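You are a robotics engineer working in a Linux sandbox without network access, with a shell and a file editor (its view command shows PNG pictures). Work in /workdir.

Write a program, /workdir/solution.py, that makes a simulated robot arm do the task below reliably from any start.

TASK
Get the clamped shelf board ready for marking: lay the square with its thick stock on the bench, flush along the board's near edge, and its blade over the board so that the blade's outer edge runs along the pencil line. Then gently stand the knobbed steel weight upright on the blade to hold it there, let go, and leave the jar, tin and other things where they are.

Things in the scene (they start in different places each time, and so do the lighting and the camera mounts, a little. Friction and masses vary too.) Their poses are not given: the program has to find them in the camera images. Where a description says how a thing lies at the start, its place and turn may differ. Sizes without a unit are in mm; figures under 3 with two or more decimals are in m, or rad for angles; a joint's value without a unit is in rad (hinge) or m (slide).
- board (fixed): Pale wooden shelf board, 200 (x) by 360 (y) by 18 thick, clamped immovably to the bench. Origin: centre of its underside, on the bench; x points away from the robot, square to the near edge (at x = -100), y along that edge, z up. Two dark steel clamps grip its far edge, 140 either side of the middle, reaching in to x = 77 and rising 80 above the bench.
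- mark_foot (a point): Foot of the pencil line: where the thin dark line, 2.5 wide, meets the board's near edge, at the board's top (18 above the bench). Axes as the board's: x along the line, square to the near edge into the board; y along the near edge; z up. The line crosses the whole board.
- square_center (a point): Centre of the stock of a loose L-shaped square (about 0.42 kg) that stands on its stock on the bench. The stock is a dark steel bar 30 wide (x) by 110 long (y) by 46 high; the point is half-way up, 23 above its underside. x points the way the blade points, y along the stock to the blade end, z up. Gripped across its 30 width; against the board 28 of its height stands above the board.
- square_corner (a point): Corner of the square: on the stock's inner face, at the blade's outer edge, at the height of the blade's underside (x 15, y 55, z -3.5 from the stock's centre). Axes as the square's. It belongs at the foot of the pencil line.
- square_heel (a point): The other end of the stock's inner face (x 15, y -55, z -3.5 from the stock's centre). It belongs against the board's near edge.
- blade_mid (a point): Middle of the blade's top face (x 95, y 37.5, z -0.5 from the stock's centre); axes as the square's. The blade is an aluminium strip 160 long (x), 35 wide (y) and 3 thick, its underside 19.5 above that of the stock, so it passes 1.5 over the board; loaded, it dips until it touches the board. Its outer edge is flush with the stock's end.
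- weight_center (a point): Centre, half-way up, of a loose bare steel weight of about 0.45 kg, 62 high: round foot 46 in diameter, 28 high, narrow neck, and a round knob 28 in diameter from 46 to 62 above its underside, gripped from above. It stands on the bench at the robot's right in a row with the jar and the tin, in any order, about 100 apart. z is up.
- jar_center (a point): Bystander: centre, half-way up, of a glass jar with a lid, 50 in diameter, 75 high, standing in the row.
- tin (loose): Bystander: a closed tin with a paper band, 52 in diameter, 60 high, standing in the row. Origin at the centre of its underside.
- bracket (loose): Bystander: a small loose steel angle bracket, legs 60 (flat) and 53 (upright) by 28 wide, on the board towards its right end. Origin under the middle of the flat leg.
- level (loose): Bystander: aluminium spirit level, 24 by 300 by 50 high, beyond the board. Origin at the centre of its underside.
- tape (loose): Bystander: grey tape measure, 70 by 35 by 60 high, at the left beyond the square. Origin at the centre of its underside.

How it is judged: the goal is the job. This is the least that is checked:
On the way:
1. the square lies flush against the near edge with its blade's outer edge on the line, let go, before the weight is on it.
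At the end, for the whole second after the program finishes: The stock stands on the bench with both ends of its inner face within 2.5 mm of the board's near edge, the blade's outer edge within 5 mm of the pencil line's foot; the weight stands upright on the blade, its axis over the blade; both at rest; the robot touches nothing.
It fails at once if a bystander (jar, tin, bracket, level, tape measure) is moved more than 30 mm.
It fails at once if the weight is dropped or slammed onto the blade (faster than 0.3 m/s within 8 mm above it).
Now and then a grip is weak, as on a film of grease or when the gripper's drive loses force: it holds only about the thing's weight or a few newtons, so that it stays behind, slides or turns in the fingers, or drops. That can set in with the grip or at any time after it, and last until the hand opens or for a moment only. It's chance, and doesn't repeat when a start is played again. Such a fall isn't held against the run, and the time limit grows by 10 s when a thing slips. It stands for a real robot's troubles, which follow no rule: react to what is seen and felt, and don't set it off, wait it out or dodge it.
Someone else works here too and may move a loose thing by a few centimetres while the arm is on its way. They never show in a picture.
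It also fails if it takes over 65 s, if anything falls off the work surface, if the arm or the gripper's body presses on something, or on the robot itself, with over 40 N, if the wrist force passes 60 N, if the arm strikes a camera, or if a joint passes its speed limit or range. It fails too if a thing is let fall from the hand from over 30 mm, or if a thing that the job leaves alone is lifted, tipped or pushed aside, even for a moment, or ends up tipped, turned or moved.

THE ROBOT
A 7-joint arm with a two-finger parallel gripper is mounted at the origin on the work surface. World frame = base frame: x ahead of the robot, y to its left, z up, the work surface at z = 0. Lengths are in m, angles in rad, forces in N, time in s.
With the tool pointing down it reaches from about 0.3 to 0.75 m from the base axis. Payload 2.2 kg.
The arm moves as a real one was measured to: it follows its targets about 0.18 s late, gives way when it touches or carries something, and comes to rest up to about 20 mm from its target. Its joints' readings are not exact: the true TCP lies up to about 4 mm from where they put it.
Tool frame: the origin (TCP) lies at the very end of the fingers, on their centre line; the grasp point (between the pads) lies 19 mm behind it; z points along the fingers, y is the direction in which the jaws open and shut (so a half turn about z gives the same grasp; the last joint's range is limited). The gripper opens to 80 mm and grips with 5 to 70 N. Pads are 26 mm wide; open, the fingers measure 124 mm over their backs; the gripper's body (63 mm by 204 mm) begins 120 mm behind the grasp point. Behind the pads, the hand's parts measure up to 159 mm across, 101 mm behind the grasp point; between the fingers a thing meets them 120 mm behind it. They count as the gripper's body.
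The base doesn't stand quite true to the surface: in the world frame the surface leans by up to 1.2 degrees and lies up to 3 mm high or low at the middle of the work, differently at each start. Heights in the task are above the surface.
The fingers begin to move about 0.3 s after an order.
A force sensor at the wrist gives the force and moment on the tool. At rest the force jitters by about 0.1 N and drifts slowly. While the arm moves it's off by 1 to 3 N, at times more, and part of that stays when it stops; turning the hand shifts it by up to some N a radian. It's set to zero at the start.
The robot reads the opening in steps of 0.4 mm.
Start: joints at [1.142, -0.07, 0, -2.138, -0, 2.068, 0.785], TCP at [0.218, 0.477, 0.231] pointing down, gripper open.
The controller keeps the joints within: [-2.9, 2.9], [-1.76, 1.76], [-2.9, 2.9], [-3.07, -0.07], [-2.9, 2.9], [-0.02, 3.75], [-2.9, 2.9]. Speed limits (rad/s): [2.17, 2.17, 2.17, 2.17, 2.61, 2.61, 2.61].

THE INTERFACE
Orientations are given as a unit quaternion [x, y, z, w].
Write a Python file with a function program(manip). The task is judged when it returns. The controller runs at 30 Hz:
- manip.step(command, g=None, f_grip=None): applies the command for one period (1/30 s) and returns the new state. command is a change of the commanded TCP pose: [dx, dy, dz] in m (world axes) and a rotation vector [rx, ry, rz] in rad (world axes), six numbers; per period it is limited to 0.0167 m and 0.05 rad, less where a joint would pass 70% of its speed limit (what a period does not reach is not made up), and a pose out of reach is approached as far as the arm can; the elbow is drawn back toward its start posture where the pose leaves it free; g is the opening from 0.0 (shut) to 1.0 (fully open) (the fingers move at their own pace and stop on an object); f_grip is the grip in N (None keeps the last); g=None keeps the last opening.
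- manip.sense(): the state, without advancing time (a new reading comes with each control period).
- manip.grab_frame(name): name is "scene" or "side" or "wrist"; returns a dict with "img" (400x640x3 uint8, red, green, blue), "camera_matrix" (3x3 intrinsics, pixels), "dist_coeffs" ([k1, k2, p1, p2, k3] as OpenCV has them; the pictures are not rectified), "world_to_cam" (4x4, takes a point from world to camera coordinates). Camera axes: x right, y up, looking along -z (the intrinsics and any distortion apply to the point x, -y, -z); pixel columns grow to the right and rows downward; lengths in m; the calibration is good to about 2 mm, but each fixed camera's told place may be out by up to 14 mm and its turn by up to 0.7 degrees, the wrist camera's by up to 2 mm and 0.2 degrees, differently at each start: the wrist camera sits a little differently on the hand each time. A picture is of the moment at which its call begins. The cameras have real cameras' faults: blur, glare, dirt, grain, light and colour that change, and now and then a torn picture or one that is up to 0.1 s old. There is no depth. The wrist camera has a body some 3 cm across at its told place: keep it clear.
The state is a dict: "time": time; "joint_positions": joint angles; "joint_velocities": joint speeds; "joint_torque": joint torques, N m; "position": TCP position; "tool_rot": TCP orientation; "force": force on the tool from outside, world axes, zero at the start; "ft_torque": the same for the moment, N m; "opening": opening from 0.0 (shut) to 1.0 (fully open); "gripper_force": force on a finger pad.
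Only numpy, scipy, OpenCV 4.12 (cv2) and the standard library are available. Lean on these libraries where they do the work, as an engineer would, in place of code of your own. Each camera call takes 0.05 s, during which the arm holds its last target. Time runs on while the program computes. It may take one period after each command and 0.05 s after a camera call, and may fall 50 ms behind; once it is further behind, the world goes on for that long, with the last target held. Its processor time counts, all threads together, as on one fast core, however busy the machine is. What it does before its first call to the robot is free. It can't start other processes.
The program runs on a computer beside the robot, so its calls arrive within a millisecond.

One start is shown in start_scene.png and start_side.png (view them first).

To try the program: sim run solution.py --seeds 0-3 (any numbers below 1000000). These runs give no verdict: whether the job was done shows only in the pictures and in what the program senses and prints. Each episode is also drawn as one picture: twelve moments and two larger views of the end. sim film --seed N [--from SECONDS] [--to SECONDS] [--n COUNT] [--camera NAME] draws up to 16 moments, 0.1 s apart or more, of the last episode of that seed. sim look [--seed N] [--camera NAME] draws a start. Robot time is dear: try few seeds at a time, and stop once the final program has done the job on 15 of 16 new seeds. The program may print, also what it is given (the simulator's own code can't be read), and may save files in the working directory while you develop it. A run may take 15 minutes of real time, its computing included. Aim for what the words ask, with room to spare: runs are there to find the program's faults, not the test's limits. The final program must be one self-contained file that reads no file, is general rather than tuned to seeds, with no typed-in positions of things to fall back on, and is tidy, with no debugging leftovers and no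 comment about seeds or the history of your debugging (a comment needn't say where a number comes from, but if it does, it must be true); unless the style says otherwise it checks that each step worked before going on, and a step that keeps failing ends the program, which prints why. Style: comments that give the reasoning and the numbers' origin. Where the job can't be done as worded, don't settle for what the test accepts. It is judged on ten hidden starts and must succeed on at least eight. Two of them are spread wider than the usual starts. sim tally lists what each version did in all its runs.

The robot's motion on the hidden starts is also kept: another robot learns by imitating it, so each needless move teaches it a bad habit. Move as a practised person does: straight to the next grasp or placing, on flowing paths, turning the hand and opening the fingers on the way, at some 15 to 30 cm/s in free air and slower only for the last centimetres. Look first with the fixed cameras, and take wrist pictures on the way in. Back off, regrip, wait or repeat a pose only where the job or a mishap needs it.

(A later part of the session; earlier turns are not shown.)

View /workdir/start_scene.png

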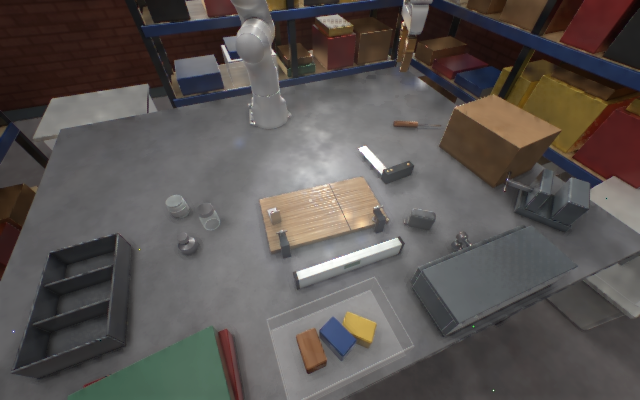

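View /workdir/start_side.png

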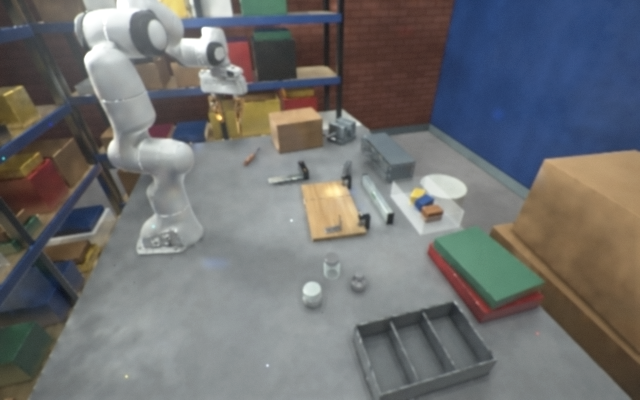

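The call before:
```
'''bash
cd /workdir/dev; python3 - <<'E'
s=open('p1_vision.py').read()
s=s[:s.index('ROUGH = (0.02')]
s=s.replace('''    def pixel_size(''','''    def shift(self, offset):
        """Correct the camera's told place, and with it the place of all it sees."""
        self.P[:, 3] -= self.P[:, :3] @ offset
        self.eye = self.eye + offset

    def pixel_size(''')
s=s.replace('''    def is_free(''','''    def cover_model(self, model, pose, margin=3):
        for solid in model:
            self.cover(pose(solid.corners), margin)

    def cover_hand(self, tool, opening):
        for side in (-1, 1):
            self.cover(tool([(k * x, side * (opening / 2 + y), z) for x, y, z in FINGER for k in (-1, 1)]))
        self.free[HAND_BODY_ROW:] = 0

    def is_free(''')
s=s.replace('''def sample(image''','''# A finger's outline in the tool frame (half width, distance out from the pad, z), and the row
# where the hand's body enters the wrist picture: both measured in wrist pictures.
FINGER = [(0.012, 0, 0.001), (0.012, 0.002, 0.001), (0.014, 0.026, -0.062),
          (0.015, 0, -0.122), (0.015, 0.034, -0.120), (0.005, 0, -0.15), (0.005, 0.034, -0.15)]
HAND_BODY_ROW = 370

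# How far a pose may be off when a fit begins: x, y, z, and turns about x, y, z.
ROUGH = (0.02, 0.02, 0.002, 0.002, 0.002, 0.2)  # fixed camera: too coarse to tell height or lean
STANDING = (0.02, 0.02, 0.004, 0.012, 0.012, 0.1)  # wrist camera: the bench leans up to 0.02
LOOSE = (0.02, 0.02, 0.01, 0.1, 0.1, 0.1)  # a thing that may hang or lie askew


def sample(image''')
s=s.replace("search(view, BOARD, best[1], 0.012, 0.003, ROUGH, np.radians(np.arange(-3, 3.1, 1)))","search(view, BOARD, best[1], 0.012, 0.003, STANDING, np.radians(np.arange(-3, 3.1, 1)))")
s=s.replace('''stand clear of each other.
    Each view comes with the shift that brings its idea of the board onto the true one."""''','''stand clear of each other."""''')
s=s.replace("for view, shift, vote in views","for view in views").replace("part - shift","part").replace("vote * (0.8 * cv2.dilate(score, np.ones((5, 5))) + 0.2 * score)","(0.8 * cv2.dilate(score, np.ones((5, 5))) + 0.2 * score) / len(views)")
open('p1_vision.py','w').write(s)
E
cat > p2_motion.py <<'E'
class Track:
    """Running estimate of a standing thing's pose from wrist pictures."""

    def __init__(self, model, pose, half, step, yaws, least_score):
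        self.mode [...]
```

```text
seed 3: ran (21.14 s, 0.42 s of it while the program computed)
  peaks (forces smoothed over 0.04 s; joint_speed as a share of its limit): {'wrist_N': 15.79, 'joint_speed': 0.34}; upsets: ['square was moved 25 mm at 1.4 s']
  printed:
    seat [-0.0002  0.0022  0.0236] 0.6182782056121476
    seat [-0.0001  0.0003 -0.0063] 0.613728939329724
    seat [ 0.0003  0.0008 -0.011 ] 0.6257702841446788
    sq [0.0009 0.001  0.0051] 0.861257495137555
    sq [0.0013 0.0012 0.0019] 0.7090530802659792
    sq [0.001  0.0007 0.0014] 0.7293114977814315
    sq [0.0009 0.0006 0.0009] 0.7274655219468608
    sq [0.0008 0.0005 0.0011] 0.699898219181416
    final 0.6435210617878937 [0.0994 0.038  0.0186]
    approach@0.1 grip@3.4 carry@4.1 touch_down@7.5 slide_home@8.5 release@11.2 approach@11.7 grip@14.4 carry@15.1 touch_down@17.8 release@18.2
seed 3 drawn, picture: /workdir/pics/film_26_3.png
2 0.10 [218.2 477.1 228.1] BOARD s [635.5 -24.   -6.4] [-0.2 -0.8  1.7] 0.76 1.00
2 0.10 [218.2 477.1 228.1] BOARD s [648.6 -27.6  -3.3] [-0.2 -0.8  1.9] 0.89 0.57
2 0.10 [218.2 477.1 228.1] BOARD s [635.1 -24.   -7.2] [-0.1 -0.8  1.7] 0.77 1.00
2 0.10 [218.2 477.1 228.1] BOARD s [643.5 -27.5  -6.8] [-0.2 -0.4  1.1] 0.65 1.00
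2 0.10 [218.2 477.1 228.1] SQUARE s [522.5 292.1  -0.9] [ -0.7   0.5 115.6] 0.73 1.00
2 0.10 [218.2 477.1 228.1] SQUARE s [524.9 290.5  -3.8] [  0.6   0.1 -64.5] 0.40 1.00
2 0.10 [218.2 477.1 228.1] SQUARE s [387.5 574.8   0.1] [   0.1    0.1 -136.2] 0.09 1.00
3 1.38 [310.9 418.8 196.8] SQUARE s [521.5 290.8  -2.2] [ -0.8  -0.  115.8] 0.81 1.00
4 1.69 [380.3 371.2 167.1] SQUARE s [506.4 311.3  -3.1] [  0.   -0.2 115.8] 0.68 1.00
5 2.01 [442.6 328.  138.7] SQUARE s [505.5 309.5  -3.9] [  0.4   0.1 115.7] 0.76 1.00
6 2.33 [487.2 312.5 115.6] SQUARE s [503.8 308.9  -6.3] [  0.6  -0.1 115.3] 0.80 0.95
7 2.64 [504.9 309.9  90.9] SQUARE s [504.3 309.2  -5.6] [  0.   -0.1 115.5] 0.72 0.84
8 2.96 [507.2 312.6  57.8] SQUARE s [503.9 309.3  -5.6] [  0.3   0.1 115.4] 0.65 0.80
9 5.64 [511.9 145.5  94.4] SQUARE h [  1.9  -0.4 -20.4] [-0.8  0.2 90.3] 0.54 0.63
9 5.64 [511.9 145.5  94.4] BOARD s [638.4 -26.2  -2.4] [-0.2 -0.1  2.2] 0.86 0.45
10 5.96 [511.4  75.8  97.6] SQUARE h [  2.1  -0.5 -20.1] [-0.9  0.2 90.2] 0.61 0.63
10 5.96 [511.4  75.8  97.6] BOARD s [637.3 -27.4  -1. ] [ 0.1 -0.6  2.2] 0.85 0.49
11 6.28 [510.6  17.4  94.3] SQUARE h [  2.5  -0.4 -19.8] [-1.3  0.1 90.4] 0.53 0.63
11 6.28 [510.6  17.4  94.3] BOARD s [635.5 -27.2   0.1] [-0.  -0.1  2.2] 0.92 0.40
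12 6.59 [510.3 -28.8  93.9] SQUARE h [  1.4  -0.2 -21.2] [-0.4  0.2 90.2] 0.53 0.63
12 6.59 [510.3 -28.8  93.9] BOARD s [634.9 -26.5  -1.3] [-0.1 -0.5  2.2] 0.82 0.43
13 6.91 [510.4 -52.1  94.2] SQUARE h [  1.5   0.1 -21. ] [-0.5  0.1 90.3] 0.48 0.61
13 6.91 [510.4 -52.1  94.2] BOARD s [634.7 -27.1  -2.4] [-0.  -0.9  2.3] 0.75 0.57
14 7.22 [511.9 -50.8  77.9] SQUARE h [  1.3   0.1 -21.4] [-0.2  0.1 90.3] 0.52 0.63
14 7.22 [511.9 -50.8  77.9] BOARD s [634.7 -27.   -2.5] [ 0.1 -1.1  2.4] 0.71 0.58
15 9.21 [520.1 -48.4  14.9] SQUARE h [  1.6  -0.3 -20.5] [-0.4 -0.3 90.6] 0.62 0.63
15 9.21 [520.1 -48.4  14.9] BOARD s [635.8 -48.3  -1.2] [ 0.5 -0.2  2.9] 0.73 0.43
16 9.86 [520.5 -55.4  14.8] SQUARE h [  0.9   0.4 -21.6] [ 0.1 -0.8 91. ] 0.61 0.63
16 9.86 [520.5 -55.4  14.8] BOARD s [635.  -26.4  -2.9] [ 0.1 -1.3  2.3] 0.68 0.55
17 10.51 [520.6 -59.1  14.7] SQUARE h [  1.2   0.2 -21.2] [-0.2 -0.9 90.8] 0.63 0.63
17 10.51 [520.6 -59.1  14.7] BOARD s [635.1 -26.1  -2.8] [ 0.  -1.1  2.3] 0.66 0.54
18 11.69 [527.2 -43.9  15.3] WEIGHT s [ 518.4 -194.7   -0.1] [-0.  0. -0.] 0.10 0.51
19 12.01 [535.5 -39.3  20.3] WEIGHT s [ 517.4 -191.6   -0.5] [-0.1 -0.2  0. ] 0.11 0.58
20 12.32 [540.6 -48.   69.3] WEIGHT s [ 517.  -189.8    0.3] [ 0.  -0.3  0. ] 0.12 1.00
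21 12.64 [ 530.  -110.7  105.5] WEIGHT s [ 474.6 -263.8   -9.3] [-0.8 -0.2  0. ] 0.50 1.00
22 12.96 [ 498.6 -195.1  100.7] WEIGHT s [ 473.3 -260.5  -16.7] [ 0.2 -0.3 -0.1] 0.56 1.00
23 13.28 [ 468.1 -256.4   96.6] WEIGHT s [ 473.5 -256.9  -15.8] [ 0.  -0.6 -0.4] 0.43 1.00
24 13.59 [ 468.5 -260.    95.2] WEIGHT s [ 473.6 -256.8  -18.4] [ 0.1 -0.6  0.2] 0.38 1.00
25 13.91 [ 468.5 -253.9   78.1] WEIGHT s [ 473.7 -256.4  -14.9] [ 0.5 -0.4 -0.2] 0.45 1.00
26 14.22 [ 472.9 -256.3   43.5] WEIGHT s [ 473.7 -256.7  -11.4] [ 0.8 -0.3 -0.1] 0.43 1.00
27 16.31 [ 510.5 -181.2  129. ] WEIGHT h [ -0.9  -0.2 -34.8] [-1.1  0.2 88. ] 0.45 0.51
27 16.31 [ 510.5 -181.2  129. ] SQUARE s [517.3 -44.4  -9.8] [ 0.  -0.5  2.1] 0.86 0.42
27 16.31 [ 510.5 -181.2  129. ] BOARD s [632.6 -26.7  -2.7] [ 0.4 -0.4  2.2] 0.61 0.49
28 16.62 [ 555.7 -105.6  132. ] WEIGHT h [ -0.5  -0.5 -34.1] [-1.   0.1 88. ] 0.50 0.48
28 16.62 [ 555.7 -105.6  132. ] SQUARE s [519.1 -48.6  -5.4] [ 0.2 -0.4  2.3] 0.63 0.25
29 16.94 [591.  -35.6 129.7] WEIGHT h [ -0.4   0.1 -33.3] [-0.7 -0.5 88. ] 0.57 0.48
29 16.94 [591.  -35.6 129.7] SQUARE s [519.9 -48.8  -5.9] [ 0.5 -0.8  2. ] 0.71 0.79
29 16.94 [591.  -35.6 129.7] BOARD s [635.3 -28.6  -2.1] [-0.3 -0.3  2. ] 0.85 0.57
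30 17.26 [610.6  -8.5 126.4] WEIGHT h [ -0.5  -0.3 -32.8] [-0.4 -0.3 88. ] 0.66 0.48
30 17.26 [610.6  -8.5 126.4] SQUARE s [520.5 -49.8  -5. ] [ 0.1 -0.7  2.2] 0.73 0.91
30 17.26 [610.6  -8.5 126.4] BOARD s [635.6 -29.2  -2.2] [-0.1 -0.5  2. ] 0.88 0.62
31 17.57 [607.7 -12.  107. ] WEIGHT h [ -0.3  -0.5 -32.7] [-0.5 -0.1 88. ] 0.61 0.51
31 17.57 [607.7 -12.  107. ] SQUARE s [520.7 -49.7  -4.7] [ 0.  -0.8  2.2] 0.73 0.91
31 17.57 [607.7 -12.  107. ] BOARD s [635.6 -28.6  -2.3] [-0.2 -0.4  2.1] 0.82 0.57
32 19.69 [612.2 -10.3 122.2] WEIGHT s [618.4  -8.1  13.7] [ 0.1 -0.7 -0.1] 0.64 1.00
32 19.69 [612.2 -10.3 122.2] SQUARE s [520.3 -49.9  -4.9] [ 0.  -0.2  2.2] 0.70 0.86
32 19.69 [612.2 -10.3 122.2] BOARD s [635.3 -29.   -2.3] [-0.  -0.6  2.1] 0.87 0.65
0.61 [218.1 477.1 228.1] e [-0.3  0.2  0.1] [-0.3  0.1  0. ] trim [-0.  0. -0.] F [ 0.  -0.   0.2] o 79.9 0
0.74 [218.2 477.1 228.1] e [-8.2  5.1  2.9] [-0.3  0.1  1.1] trim [ 0.1 -0.1 -0. ] F [-0.4  0.1 -0.1] o 79.9 0
0.88 [221.4 474.8 227.3] e [-21.9  13.3   8.1] [-0.4  0.2  2.9] trim [ 0.1 -0.  -0.1] F [-0.2  1.1 -0.1] o 79.9 0
1.01 [234.5 467.  223.2] e [-33.1  20.4  12.8] [-0.4  0.3  4.4] trim [ 0.1  0.1 -0.3] F [-1.   1.2 -0.3] o 73.9 0
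1.14 [257.5 453.2 215.8] e [-39.8  25.   16.3] [-0.1  0.3  5.4] trim [-0.   0.1 -0.6] F [-0.5  0.4 -0.9] o 62.3 0
1.27 [286.7 434.7 205.8] e [-44.   27.1  18.7] [0.1 0.2 6. ] trim [-0.2  0.1 -1.2] F [-0.6  0.1 -0.3] o 60.2 0
1.46 [332.1 404.9 188.8] e [-34.   19.2  15.2] [0.3 0.1 4.7] trim [-0.3  0.4 -2. ] F [ 2.8 -0.6  0. ] o 60.2 0
1.59 [360.3 385.2 176.6] e [-41.3  21.6  17. ] [ 0.1 -0.   5.7] trim [-0.1  1.1 -2.7] F [-0.5 -2.1  1.7] o 60.2 0
1.77 [398.8 357.2 158.4] e [-36.3  14.6  12.6] [-0.1 -0.5  5.2] trim [ 0.5  2.3 -2.9] F [ 1.2 -0.7  0.5] o 60.2 0
1.91 [424.9 337.8 146.2] e [-38.   10.7  13.5] [-0.4 -0.4  5.6] trim [ 2.1  4.5 -2.5] F [ 0.8 -2.1 -1.4] o 60.2 0
2.09 [457.5 321.5 132.5] e [-25.9   4.3  11.9] [-0.1 -0.2  4.2] trim [ 3.8  7.1 -2. ] F [ 0.5 -1.4  0.6] o 60.2 0
2.23 [476.5 314.6 122.6] e [-20.3   3.3  12.1] [-0.1 -0.   4.2] trim [ 4.9  9.  -1.7] F [ 1.1 -1.5  0.2] o 60.2 0
2.41 [494.7 311.2 109.5] e [-8.4  2.6 11.3] [-0.1  0.1  2.7] trim [ 5.6 10.1 -1.4] F [ 0.6 -1.6  1.7] o 60.2 0
2.54 [502.4 309.7  99.7] e [-1.   1.5 18. ] [-0.3  0.   1.7] trim [ 6.2 10.  -1.1] F [ 0.2 -1.4  0.5] o 60.2 0
2.73 [506.  310.8  82.2] e [ 3.1  2.7 17.7] [-0.2 -0.1  1. ] trim [ 5.9  9.6 -1.1] F [ 1.4 -0.6 -0. ] o 60.2 0
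2.86 [506.6 311.8  68.2] e [ 4.3  3.8 20.8] [-0.2 -0.   0.7] trim [ 4.9  8.6 -1.1] F [ 0.8 -1.4 -0.2] o 60.2 0
3.04 [507.2 312.6  48.4] e [ 5.4  4.7 16.3] [-0.1 -0.1  0.4] trim [ 3.6  7.2 -1. ] F [-0.1 -1.8 -0.4] o 60.2 0
3.17 [506.2 311.2  34.5] e [ 4.8  3.3 12.6] [-0.2  0.   0.2] trim [ 2.1  5.8 -1. ] F [ 0.1  0.1 -0.8] o 60.2 0
3.31 [504.9 310.   24.1] e [3.7 2.1 4.7] [-0.2  0.1  0.1] trim [ 0.7  4.9 -0.9] F [ 0.7 -1.5 -0.3] o 60.2 0
3.44 [503.4 309.1  18.1] e [ 2.2  1.2 -1.3] [-0.1  0.2 -0. ] trim [-0.3  4.3 -0.8] F [-0.3 -1.1 -0.4] o 60.2 0
3.58 [502.6 309.2  16.9] e [ 1.5  1.3 -2.5] [ 0.   0.2 -0.1] trim [-0.9  4.  -0.1] F [ 0.2 -1.  -0.1] o 60.2 0
3.71 [502.7 309.8  16.8] e [ 1.5  1.9 -2.6] [ 0.2  0.2 -0.2] trim [-1.3  3.4  0.7] F [ 0.3 -0.9 -0.2] o 60.2 0
3.84 [502.6 310.3  16.7] e [ 1.5  2.5 -2.7] [ 0.3  0.2 -0.3] trim [-1.8  2.7  1.6] F [ 0.4 -0.9 -0.1] o 50.7 0
3.98 [502.4 310.7  16.5] e [ 1.2  2.9 -3. ] [ 0.4  0.3 -0.3] trim [-2.3  1.8  2.5] F [ 0.3 -1.2  0.1] o 37.6 0
4.11 [502.4 310.5  16.4] e [ 1.2  2.7 -3.7] [ 0.4  0.3 -0.3] trim [-2.7  0.9  3.5] F [ 0.8 -0.7 -1. ] o 27.8 40
4.24 [502.3 310.5  16.5] e [  1.1   2.6 -17.1] [ 0.3  0.2 -0.3] trim [-3.1 -0.   4.4] F [ 1.  -0.5 -3.3] o 27.8 40
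4.38 [502.5 309.5  18.4] e [  1.3   1.7 -38.6] [ 0.2 -0.  -0.2] trim [-3.4 -0.7  4.4] F [ 0.2 -1.6 -6.1] o 27.8 40
4.51 [504.7 310.   30.7] e [  3.5   2.6 -49.5] [ 0.2 -0.5  0.1] trim [-4.2 -1.4  4.5] F [ 0.9 -0.3 -6.9] o 27.8 40
4.64 [503.9 309.6  53.8] e [  2.2   8.8 -39.5] [ 0.2 -0.5  2. ] trim [-5.3 -1.9  4.5] F [-0.4  0.4 -4.8] o 27.8 40
4.78 [503.6 306.8  77.8] e [  0.9  19.5 -16.1] [ 0.5 -0.5  4.8] trim [-6.3 -0.6  5.4] F [-0.1 -0.4 -3.8] o 27.8 40
4.91 [504.2 298.2  89.6] e [-0.  30.2 -4.2] [ 0.7 -0.6  7.5] trim [-7.1 -0.3  8.2] F [ 0.2  1.3 -4.4] o 27.8 40
5.04 [504.3 281.3  90.3] e [-1.7 37.4 -3.6] [ 0.4 -0.3  9.8] trim [-7.8 -0.3  9.3] F [ 0.7 -0.2 -5.2] o 27.8 40
5.17 [505.3 257.2  87.9] e [-2.8 41.2 -5.9] [-0.2  0.1 11.6] trim [-8.  -0.4 10.8] F [ 0.5 -2.3 -4.8] o 27.8 40
5.31 [507.5 228.5  87.4] e [-2.9 43.4 -6.4] [-0.6  0.6 13. ] trim [-8.1 -0.4 12.9] F [ 1.9 -2.  -6.3] o 27.8 40
5.44 [509.9 196.7  89.4] e [-3.  44.2 -4.4] [-0.7  0.8 13.9] trim [-8.2 -0.4 14.9] F [ 0.6 -1.9 -3.5] o 27.8 40
5.58 [511.5 162.8  92.7] e [-4.  43.7 -1.1] [-0.7  1.  14.4] trim [-8.2 -0.4 15.9] F [ 1.3 -2.3 -4.4] o 27.8 40
5.76 [511.9 115.4  96.5] e [-5.7 29.2  2.7] [-0.5  1.1 10.9] trim [-7.7 -0.3 15.8] F [ 0.3 -3.9 -3.5] o 27.8 40
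5.89 [511.3  88.5  97.7] e [-5.8 33.4  3.9] [-0.3  1.2 12.9] trim [-6.1 -0.2 14.7] F [-1.4 -0.9 -4. ] o 27.8 40
6.08 [511.6  52.   96.4] e [-3.8 25.6  2.6] [-0.2  0.8  9.8] trim [-4.1 -0.3 13.5] F [-0.4 -4.6 -4.7] o 27.8 40
6.21 [510.9  28.6  94.9] e [-3.  27.6  1.1] [-0.1  0.7 10.9] trim [-2.4 -0.4 12.8] F [-1.4 -3.4 -3.9] o 27.8 40
6.39 [510.3  -2.7  93.7] e [-4.1 17.8 -0.1] [-0.1  0.5  7.6] trim [-1.  -0.4 12.6] F [-0.7 -2.9 -6. ] o 27.8 40
6.53 [510.2 -21.   93.8] e [-4.9 15.5 -0. ] [-0.2  0.4  7.6] trim [ 0.3 -0.4 12.6] F [-2.5 -3.  -5.6] o 27.8 40
6.71 [510.1 -40.9  94.1] e [-5.1  5.3  2.2] [-0.2  0.2  4.3] trim [ 1.8 -0.3 12.6] F [-1.7 -2.5 -5.2] o 27.8 40
6.84 [510.  -49.6  94.3] e [-4.9 -0.4 10. ] [-0.1  0.1  2.4] trim [ 3.5  0.1 12.1] F [-1.5 -2.7 -5.8] o 27.8 40
7.03 [511.5 -53.5  91.2] e [-2.7 -4.  18.4] [ 0.2 -0.4  0.7] trim [ 5.1  1.5 11.3] F [-0.8 -3.5 -4.7] o 27.8 40
7.16 [511.7 -52.2  83.4] e [-1.5 -2.4 24.1] [ 0.3 -0.4  0.4] trim [ 6.3  2.9 11. ] F [-1.5 -3.  -4.7] o 27.8 40
7.34 [511.8 -48.8  66.2] e [-0.9  0.9 20.4] [ 0.3 -0.3  0.2] trim [ 7.2  3.4 10.9] F [-1.5 -3.  -4.7] o 27.8 40
7.47 [511.6 -48.1  53.9] e [-0.9  1.7 19.6] [ 0.1 -0.1  0. ] trim [ 7.7  3.  10.8] F [-0.7 -1.9 -4.6] o 27.8 40
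7.61 [512.  -48.2  42.6] e [-0.4  1.7 18.8] [ 0.  -0.  -0.3] trim [ 8.   2.4 10.7] F [-1.8 -2.3 -4.5] o 27.8 40
7.74 [512.2 -48.9  31.7] e [-0.2  0.9 12.8] [-0.1  0.  -0.5] trim [ 8.2  2.  10.7] F [-1.5 -3.  -4.9] o 27.8 40
7.88 [511.6 -49.7  23.3] e [-0.9  0.2  7.3] [-0.1  0.2 -0.6] trim [ 8.3  1.8 10.6] F [-1.5 -3.2 -4.5] o 27.8 40
8.01 [511.4 -50.   18.9] e [-1.  -0.1  5.8] [-0.1  0.2 -0.7] trim [ 8.7  1.8 10.6] F [-1.8 -2.7 -4.3] o 27.8 40
8.14 [512.5 -49.8  17.8] e [0.1 0.1 7.7] [-0.  -0.  -0.7] trim [ 8.9  1.8 10.6] F [-1.7 -2.7 -3.7] o 27.8 40
8.28 [513.3 -49.5  16.9] e [0.9 0.4 9.7] [ 0.1 -0.2 -0.7] trim [ 8.7  1.7 10.6] F [-2.2 -2.3 -3.3] o 27.8 40
8.41 [514.1 -49.3  15.3] e [ 1.7  0.6 11. ] [ 0.1 -0.3 -0.7] trim [ 8.3  1.6 10.6] F [-1.8 -3.1 -2.7] o 27.8 40
8.54 [514.9 -49.2  14.7] e [ 0.4  0.6 11.1] [ 0.2 -0.5 -0.8] trim [ 8.   1.4 10.6] F [-3.1 -2.8  1.9] o 27.8 40
8.68 [515.2 -49.1  14.7] e [-3.2  0.5  9.9] [ 0.3 -0.5 -0.8] trim [ 8.   1.2 10.6] F [-2.4 -2.6  0.3] o 27.8 40
8.81 [515.9 -48.9  14.8] e [-6.5  0.6 10. ] [ 0.4 -0.6 -0.9] trim [ 8.   0.9 10.6] F [-2.4 -3.  -1.1] o 27.8 40
8.94 [518.6 -48.5  14.8] e [-7.8  0.9 10. ] [ 0.5 -0.7 -0.9] trim [ 8.1  0.6 10.6] F [-2.  -2.8 -1. ] o 27.8 40
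9.07 [520.  -48.4  14.8] e [-10.3   0.7  10. ] [ 0.6 -0.8 -0.9] trim [ 8.1  0.2 10.6] F [-8.8 -2.6  5.8] o 27.8 40
9.21 [520.1 -48.4  14.9] e [-14.3   0.6  10.1] [ 0.7 -0.7 -0.9] trim [ 8.1 -0.2 10.6] F [-9.3 -3.3  3.6] o 27.8 40
9.39 [520.1 -48.5  14.8] e [-14.5   6.8  10. ] [ 0.8 -0.4 -0.9] trim [ 8.1 -0.3 10.6] F [-11.   -2.5   4.1] o 27.8 40
9.53 [520.2 -48.9  14.8] e [-14.8  14.6  10. ] [ 0.9 -0.3 -1. ] trim [ 8.1 -0.4 10.6] F [-10.5  -0.3   3.8] o 27.8 40
9.66 [520.4 -51.4  14.8] e [-14.6  12.6  10. ] [ 1.  -0.3 -0.9] trim [ 8.1 -0.6 10.6] F [-10.9   0.6   4.2] o 27.8 40
9.79 [520.5 -54.4  14.8] e [-14.5   9.6  10. ] [ 1.1 -0.3 -0.9] trim [ 8.2 -3.2 10.6] F [-10.9   0.7   4. ] o 27.8 40
9.97 [520.5 -57.1  14.8] e [-14.4   6.1  10. ] [ 1.1 -0.3 -0.9] trim [ 8.3 -6.3 10.6] F [-10.8   0.6   3.6] o 27.8 40
10.11 [520.6 -58.9  14.8] e [-14.2   0.4  10. ] [ 1.1 -0.3 -0.9] trim [ 8.4 -8.3 10.6] F [-10.8   0.7   3.7] o 27.8 40
10.24 [520.6 -59.1  14.7] e [-14.2  -1.4   9.9] [ 1.1 -0.2 -0.8] trim [ 8.4 -8.6 10.6] F [-11.   -0.6   4.9] o 27.8 40
10.38 [520.6 -59.1  14.7] e [-14.2  -1.4   9.9] [ 1.1 -0.2 -0.8] trim [ 8.4 -8.7 10.6] F [-11.4  -0.5   5.2] o 27.8 40
10.51 [520.6 -59.1  14.7] e [-14.2  -1.4   9.9] [ 1.1 -0.2 -0.7] trim [ 8.4 -8.4 10.6] F [-11.4  -0.4   5.2] o 27.8 40
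10.69 [520.6 -59.   14.7] e [-14.   -5.9   9.9] [ 1.1 -0.2 -0.7] trim [ 8.4 -8.2 10.6] F [-11.5  -0.8   5.6] o 27.8 40
10.82 [520.5 -58.8  14.7] e [-13.8 -11.8   9.9] [ 1.1 -0.2 -0.4] trim [ 8.4 -8.1 10.6] F [-11.6  -3.1   5.5] o 27.8 40
10.96 [520.5 -58.8  14.6] e [-13.8 -12.2   9.8] [ 0.9 -0.2 -0.3] trim [ 8.4 -7.9 10.6] F [-11.5  -4.5   5.9] o 27.8 40
11.09 [520.5 -58.8  14.6] e [-13.8 -12.1   9.8] [ 0.8 -0.2 -0.3] trim [ 8.3 -5.  10.6] F [-11.6  -4.8   5.9] o 27.8 40
11.22 [520.5 -58.7  14.6] e [-13.4 -12.1   9.8] [ 0.7 -0.1 -0.3] trim [ 8.1 -1.1 10.6] F [-11.9  -6.1   6.8] o 27.8 40
11.36 [520.5 -58.5  14.6] e [-11.6 -11.8   9.8] [ 0.6 -0.1 -0.3] trim [ 8.   2.7 10.6] F [-12.4  -7.2   7.9] o 27.8 40
11.49 [520.6 -57.5  14.6] e [-10.7 -10.7   9.8] [ 0.5 -0.1 -0.3] trim [ 7.8  6.4 10.6] F [-8.9 -6.7  1.2] o 29.2 10
11.62 [525.  -48.5  14.9] e [-6.3 -1.7 10.1] [ 0.7 -0.4 -0.4] trim [ 7.7  9.  10.6] F [-2.  -4.2 -0.7] o 40.1 1
11.81 [529.9 -39.   15.8] e [-1.4  7.8  2.9] [ 0.9 -0.7 -0.4] trim [8.6 8.2 8.3] F [-2.3 -2.8 -0.8] o 57.3 0
11.94 [532.8 -38.8  17.4] e [  1.5   7.9 -23.5] [ 0.9 -0.9 -0.3] trim [8.9 5.5 7.8] F [-1.7 -1.9 -1. ] o 59.8 0
12.12 [535.4 -39.6  31.3] e [  5.1  12.1 -42.4] [ 0.6 -0.4 -0.1] trim [7.8 3.  7.7] F [-3.8 -2.4 -2.6] o 60.2 1
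12.26 [538.3 -42.4  54.1] e [ 12.4  30.7 -41. ] [ 0.4 -0.5 -0. ] trim [6.5 1.7 7.5] F [-1.7 -0.8  0.5] o 60.2 0
12.44 [539.8 -66.8  92.6] e [20.7 39.7 -4.4] [-0.1 -1.2 -1.1] trim [3.6 2.2 7.7] F [-0.9 -3.   0.4] o 60.2 0
12.57 [534.6 -93.9 104.8] e [23.7 52.3  7.8] [-0.2 -1.4 -1.4] trim [-0.6  3.   7. ] F [-1.2 -1.6  0.5] o 60.2 0
12.76 [ 518.5 -144.8  103.3] e [16.9 42.4  6.3] [-0.5 -0.9 -0.9] trim [-4.3  3.7  4.4] F [-1.4 -4.6 -1. ] o 60.2 0
12.89 [ 505.4 -178.5  101.5] e [16.8 47.   4.5] [-0.6 -0.5 -0.7] trim [-5.8  4.1  2.5] F [ 0.4 -2.6 -1.1] o 60.2 0
13.07 [ 485.1 -224.9   99. ] e [ 7.6 28.5  2. ] [-0.8 -0.  -0.1] trim [-5.7  4.   1.3] F [-1.8 -5.3  0.7] o 60.2 0
13.21 [ 472.3 -249.    97.2] e [-1.7 13.2  0.2] [-0.8  0.2 -0.1] trim [-4.3  3.5  0.8] F [-3.1 -2.7 -0.3] o 60.2 0
13.39 [ 465.6 -262.4   96. ] e [-7.9 -1.7 -0.6] [-0.7  0.3  0. ] trim [-2.   2.9  0.9] F [-1.9 -3.5 -0.3] o 60.2 0
13.53 [ 467.2 -261.6   95.8] e [-6.2 -1.2  5.8] [-0.6  0.2  0.1] trim [0.5 3.3 1.2] F [-1.4 -3.1 -0.7] o 60.2 0
13.71 [ 469.5 -256.6   91.3] e [-4.   3.6 14.3] [-0.1  0.4  0.2] trim [2.3 3.1 1.3] F [-1.8 -2.5 -0.3] o 60.2 0
13.84 [ 468.4 -254.2   83.6] e [-5.1  4.5 23.3] [0.4 1.  0.2] trim [3.7 1.5 1.2] F [-1.8 -3.  -0. ] o 60.2 0
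14.03 [ 470.3 -254.8   65.5] e [-3.2  2.3 22.3] [0.6 0.9 0.1] trim [ 5.2 -0.6  1. ] F [-2.9 -1.9  0.2] o 60.2 0
14.16 [ 471.8 -255.8   50.6] e [-1.7  1.  21.2] [0.5 0.9 0.1] trim [ 6.2 -1.7  0.8] F [-2.5 -2.4  0.3] o 60.2 0
14.34 [ 474.2 -257.1   31.7] e [ 0.7 -0.3 10.3] [0.3 0.6 0.1] trim [ 6.4 -2.   0.8] F [-0.9 -2.8 -1.3] o 60.2 0
14.47 [ 474.4 -257.6   22.9] e [ 0.8 -0.9  2.2] [0.2 0.6 0. ] trim [ 6.2 -1.8  0.7] F [-1.5 -2.7 -0.7] o 60.2 0
14.61 [ 475.1 -258.    19.8] e [ 1.4 -1.3 -1.3] [0.2 0.4 0. ] trim [ 5.8 -1.5  0.8] F [-1.6 -2.7 -0.5] o 60.2 0
14.74 [ 476.2 -258.2   19.9] e [ 2.5 -1.5 -1.2] [0.2 0.2 0. ] trim [ 5.2 -1.   1. ] F [-1.9 -2.1  0. ] o 58.8 0
14.88 [ 477.  -258.3   20.1] e [ 3.3 -1.6 -1.1] [0.2 0.1 0. ] trim [ 4.2 -0.5  1.4] F [-2.8 -2.9  0.7] o 47.5 1
15.01 [ 478.1 -258.6   21. ] e [ 4.4 -1.9 -0.2] [ 0.1 -0.2 -0. ] trim [3.1 0.1 1.8] F [-4.3 -2.4  8.4] o 34.5 7
15.14 [ 478.9 -259.2   23.2] e [ 5.3 -2.5  2.1] [ 0.1 -0.5 -0.1] trim [1.5 0.8 1.4] F [-2.3 -2.7  3.7] o 23.9 41
15.28 [ 478.9 -259.2   23.3] e [ 5.2 -2.5 -7.2] [ 0.1 -0.5 -0.1] trim [-0.3  1.7  0.7] F [-1.6 -3.4  2.1] o 23.9 40
15.41 [ 478.7 -258.7   23.5] e [  5.   -2.1 -29.7] [ 0.2 -0.5 -0.1] trim [-2.   2.5  0.6] F [-1.1 -2.8 -4.9] o 23.9 40
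15.54 [ 477.4 -256.9   27.7] e [  3.8  -0.3 -54.3] [ 0.2 -0.4  0.2] trim [-3.6  2.9  0.6] F [-0.4 -2.7 -7.2] o 23.9 40
15.68 [ 475.3 -255.1   46.2] e [  1.    0.7 -63.2] [ 0.4 -0.   0.7] trim [-4.6  2.8  0.6] F [-0.  -1.9 -6.9] o 23.9 40
15.81 [ 473.9 -253.5   76.3] e [ -7.3  -9.  -51.3] [ 0.5 -0.1  1. ] trim [-5.1  1.8  0.7] F [-1.5 -2.8 -6.7] o 23.9 40
15.94 [ 476.4 -247.9  105.7] e [-18.3 -25.1 -25.4] [ 0.3 -0.5  0.8] trim [-6.4 -1.4  3.1] F [-1.4 -4.2 -4.1] o 23.9 40
16.07 [ 484.  -232.9  122.2] e [-28.9 -39.3  -8.9] [ 0.1 -0.9  0.4] trim [-6.1 -2.8  7.4] F [-4.5 -3.6 -5.6] o 23.9 40
16.21 [ 497.3 -207.   126.9] e [-36.7 -47.1  -4.2] [ 0.  -0.7  0.1] trim [-4.8 -3.6  9.6] F [-0.8 -4.3 -4.7] o 23.9 40
16.39 [ 523.6 -158.   130.7] e [-32.3 -34.1  -0.3] [ 0.  -0.4  0.1] trim [-2.7 -4.9 10.6] F [-2.9 -3.1 -4.3] o 23.9 40
16.52 [ 542.9 -126.6  132.1] e [-31.2 -43.1   1. ] [ 0.1 -0.3  0.2] trim [ 0.2 -6.6 10.5] F [-2.  -3.5 -5.6] o 23.9 40
16.71 [566.8 -85.6 131.7] e [-21.8 -40.3   0.6] [ 0.  -0.1  0. ] trim [ 2.9 -7.9 10.2] F [-1.1 -4.6 -3.2] o 23.9 40
16.84 [581.9 -54.6 130.4] e [-19.9 -35.3  -0.7] [0.1 0.  0.1] trim [ 4.4 -8.4 10.1] F [ 0.3 -0.2 -6.5] o 23.9 40
17.02 [598.4 -22.6 129.6] e [-11.7 -16.6  -0.5] [0.1 0.2 0.1] trim [ 5.  -8.7 10.5] F [-0.9 -1.7 -4.8] o 23.9 40
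17.16 [607.4 -10.7 128.9] e [-4.4 -5.8  5.9] [0.1 0.1 0.2] trim [ 5.3 -8.6 11.2] F [-0.5 -0.8 -6.1] o 23.9 40
17.34 [610.6  -9.2 122.5] e [-1.9 -2.8 11.7] [0.1 0.5 0.1] trim [ 5.7 -7.6 11.6] F [-1.3 -2.7 -5.2] o 23.9 40
17.48 [608.  -11.1 114.3] e [-5.3 -3.3 18.5] [0.1 1.2 0. ] trim [ 6.4 -6.1 11.5] F [-1.5 -2.9 -5.5] o 23.9 40
17.66 [609.8 -12.4  99.4] e [-3.9 -4.1 19.1] [ 0.1  1.3 -0.1] trim [ 8.1 -4.4 11.4] F [-0.9 -3.7 -4.9] o 23.9 40
17.79 [613.  -11.8  86.3] e [-1.  -3.3 19.8] [ 0.1  1.1 -0.1] trim [ 8.8 -2.9 11.3] F [-1.  -1.9 -4.9] o 23.9 40
17.93 [616.1 -10.5  73.4] e [ 1.7 -1.6 19. ] [ 0.1  0.7 -0.1] trim [ 8.6 -1.9 11.3] F [-0.8 -2.1 -5.6] o 23.9 40
18.06 [617.3  -9.1  60.5] e [ 2.8 -0.1 12.8] [ 0.1  0.4 -0.1] trim [ 7.7 -1.5 11.2] F [-1.4 -2.3 -5.7] o 23.9 40
18.19 [616.7  -8.4  50.1] e [2.2 0.6 5.4] [ 0.   0.3 -0. ] trim [ 6.8 -1.5 11.2] F [-0.6 -3.5 -5.8] o 23.9 40
18.32 [617.6  -8.6  49.3] e [3.1 0.4 3.8] [-0.   0.1 -0. ] trim [ 5.9 -1.7 11.2] F [-1.5 -2.  -2. ] o 23.9 41
18.46 [617.8  -8.8  49.2] e [3.3 0.2 3.2] [-0.1  0.   0. ] trim [ 4.9 -1.8 11.2] F [-1.8 -2.1 -1.9] o 23.9 41
18.59 [618.   -8.9  49.3] e [3.5 0.1 3.3] [-0.2 -0.   0. ] trim [ 3.7 -1.9 11.2] F [-2.2 -2.4  0.3] o 27.4 1
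18.73 [619.   -9.7  50.4] e [ 4.5 -0.7  4.4] [-0.3 -0.2  0. ] trim [ 2.4 -1.8 11.2] F [-1.2 -2.2 -0.5] o 39.8 0
18.86 [619.4 -10.4  51.3] e [ 4.9 -1.4  3.5] [-0.3 -0.3 -0. ] trim [ 0.9 -1.5 10.4] F [-1.3 -2.2 -0.2] o 52.8 0
18.99 [619.1 -10.5  51.8] e [ 4.6 -1.5 -8. ] [-0.4 -0.3 -0. ] trim [-0.7 -1.   9.1] F [-1.4 -2.5 -0.5] o 59.5 0
19.12 [620.6 -10.5  56.5] e [  6.   -1.5 -22. ] [-0.5 -0.7  0. ] trim [-2.3 -0.5  9.1] F [-1.5 -2.8 -1.5] o 59.8 0
19.26 [622.9 -10.9  69.5] e [  8.4  -1.9 -28.4] [-0.6 -1.3  0. ] trim [-4.8  0.   9.1] F [-1.1 -2.8 -0.2] o 60.2 0
19.39 [620.  -11.7  88.9] e [  5.5  -2.7 -23.2] [-0.7 -1.2 -0. ] trim [-7.3  0.8  9.1] F [-1.  -3.2 -0.9] o 60.2 0
19.52 [615.7 -11.5 108.7] e [ 1.2 -2.5 -7.3] [-0.7 -0.9 -0.2] trim [-8.6  1.7  9.1] F [ 0.3 -3.2  0.1] o 60.2 0
19.66 [612.7 -10.5 120.9] e [-1.8 -1.5  4.9] [-0.6 -0.8 -0.4] trim [-8.5  2.4  8.8] F [-1.5 -2.5  1.4] o 60.2 0
```

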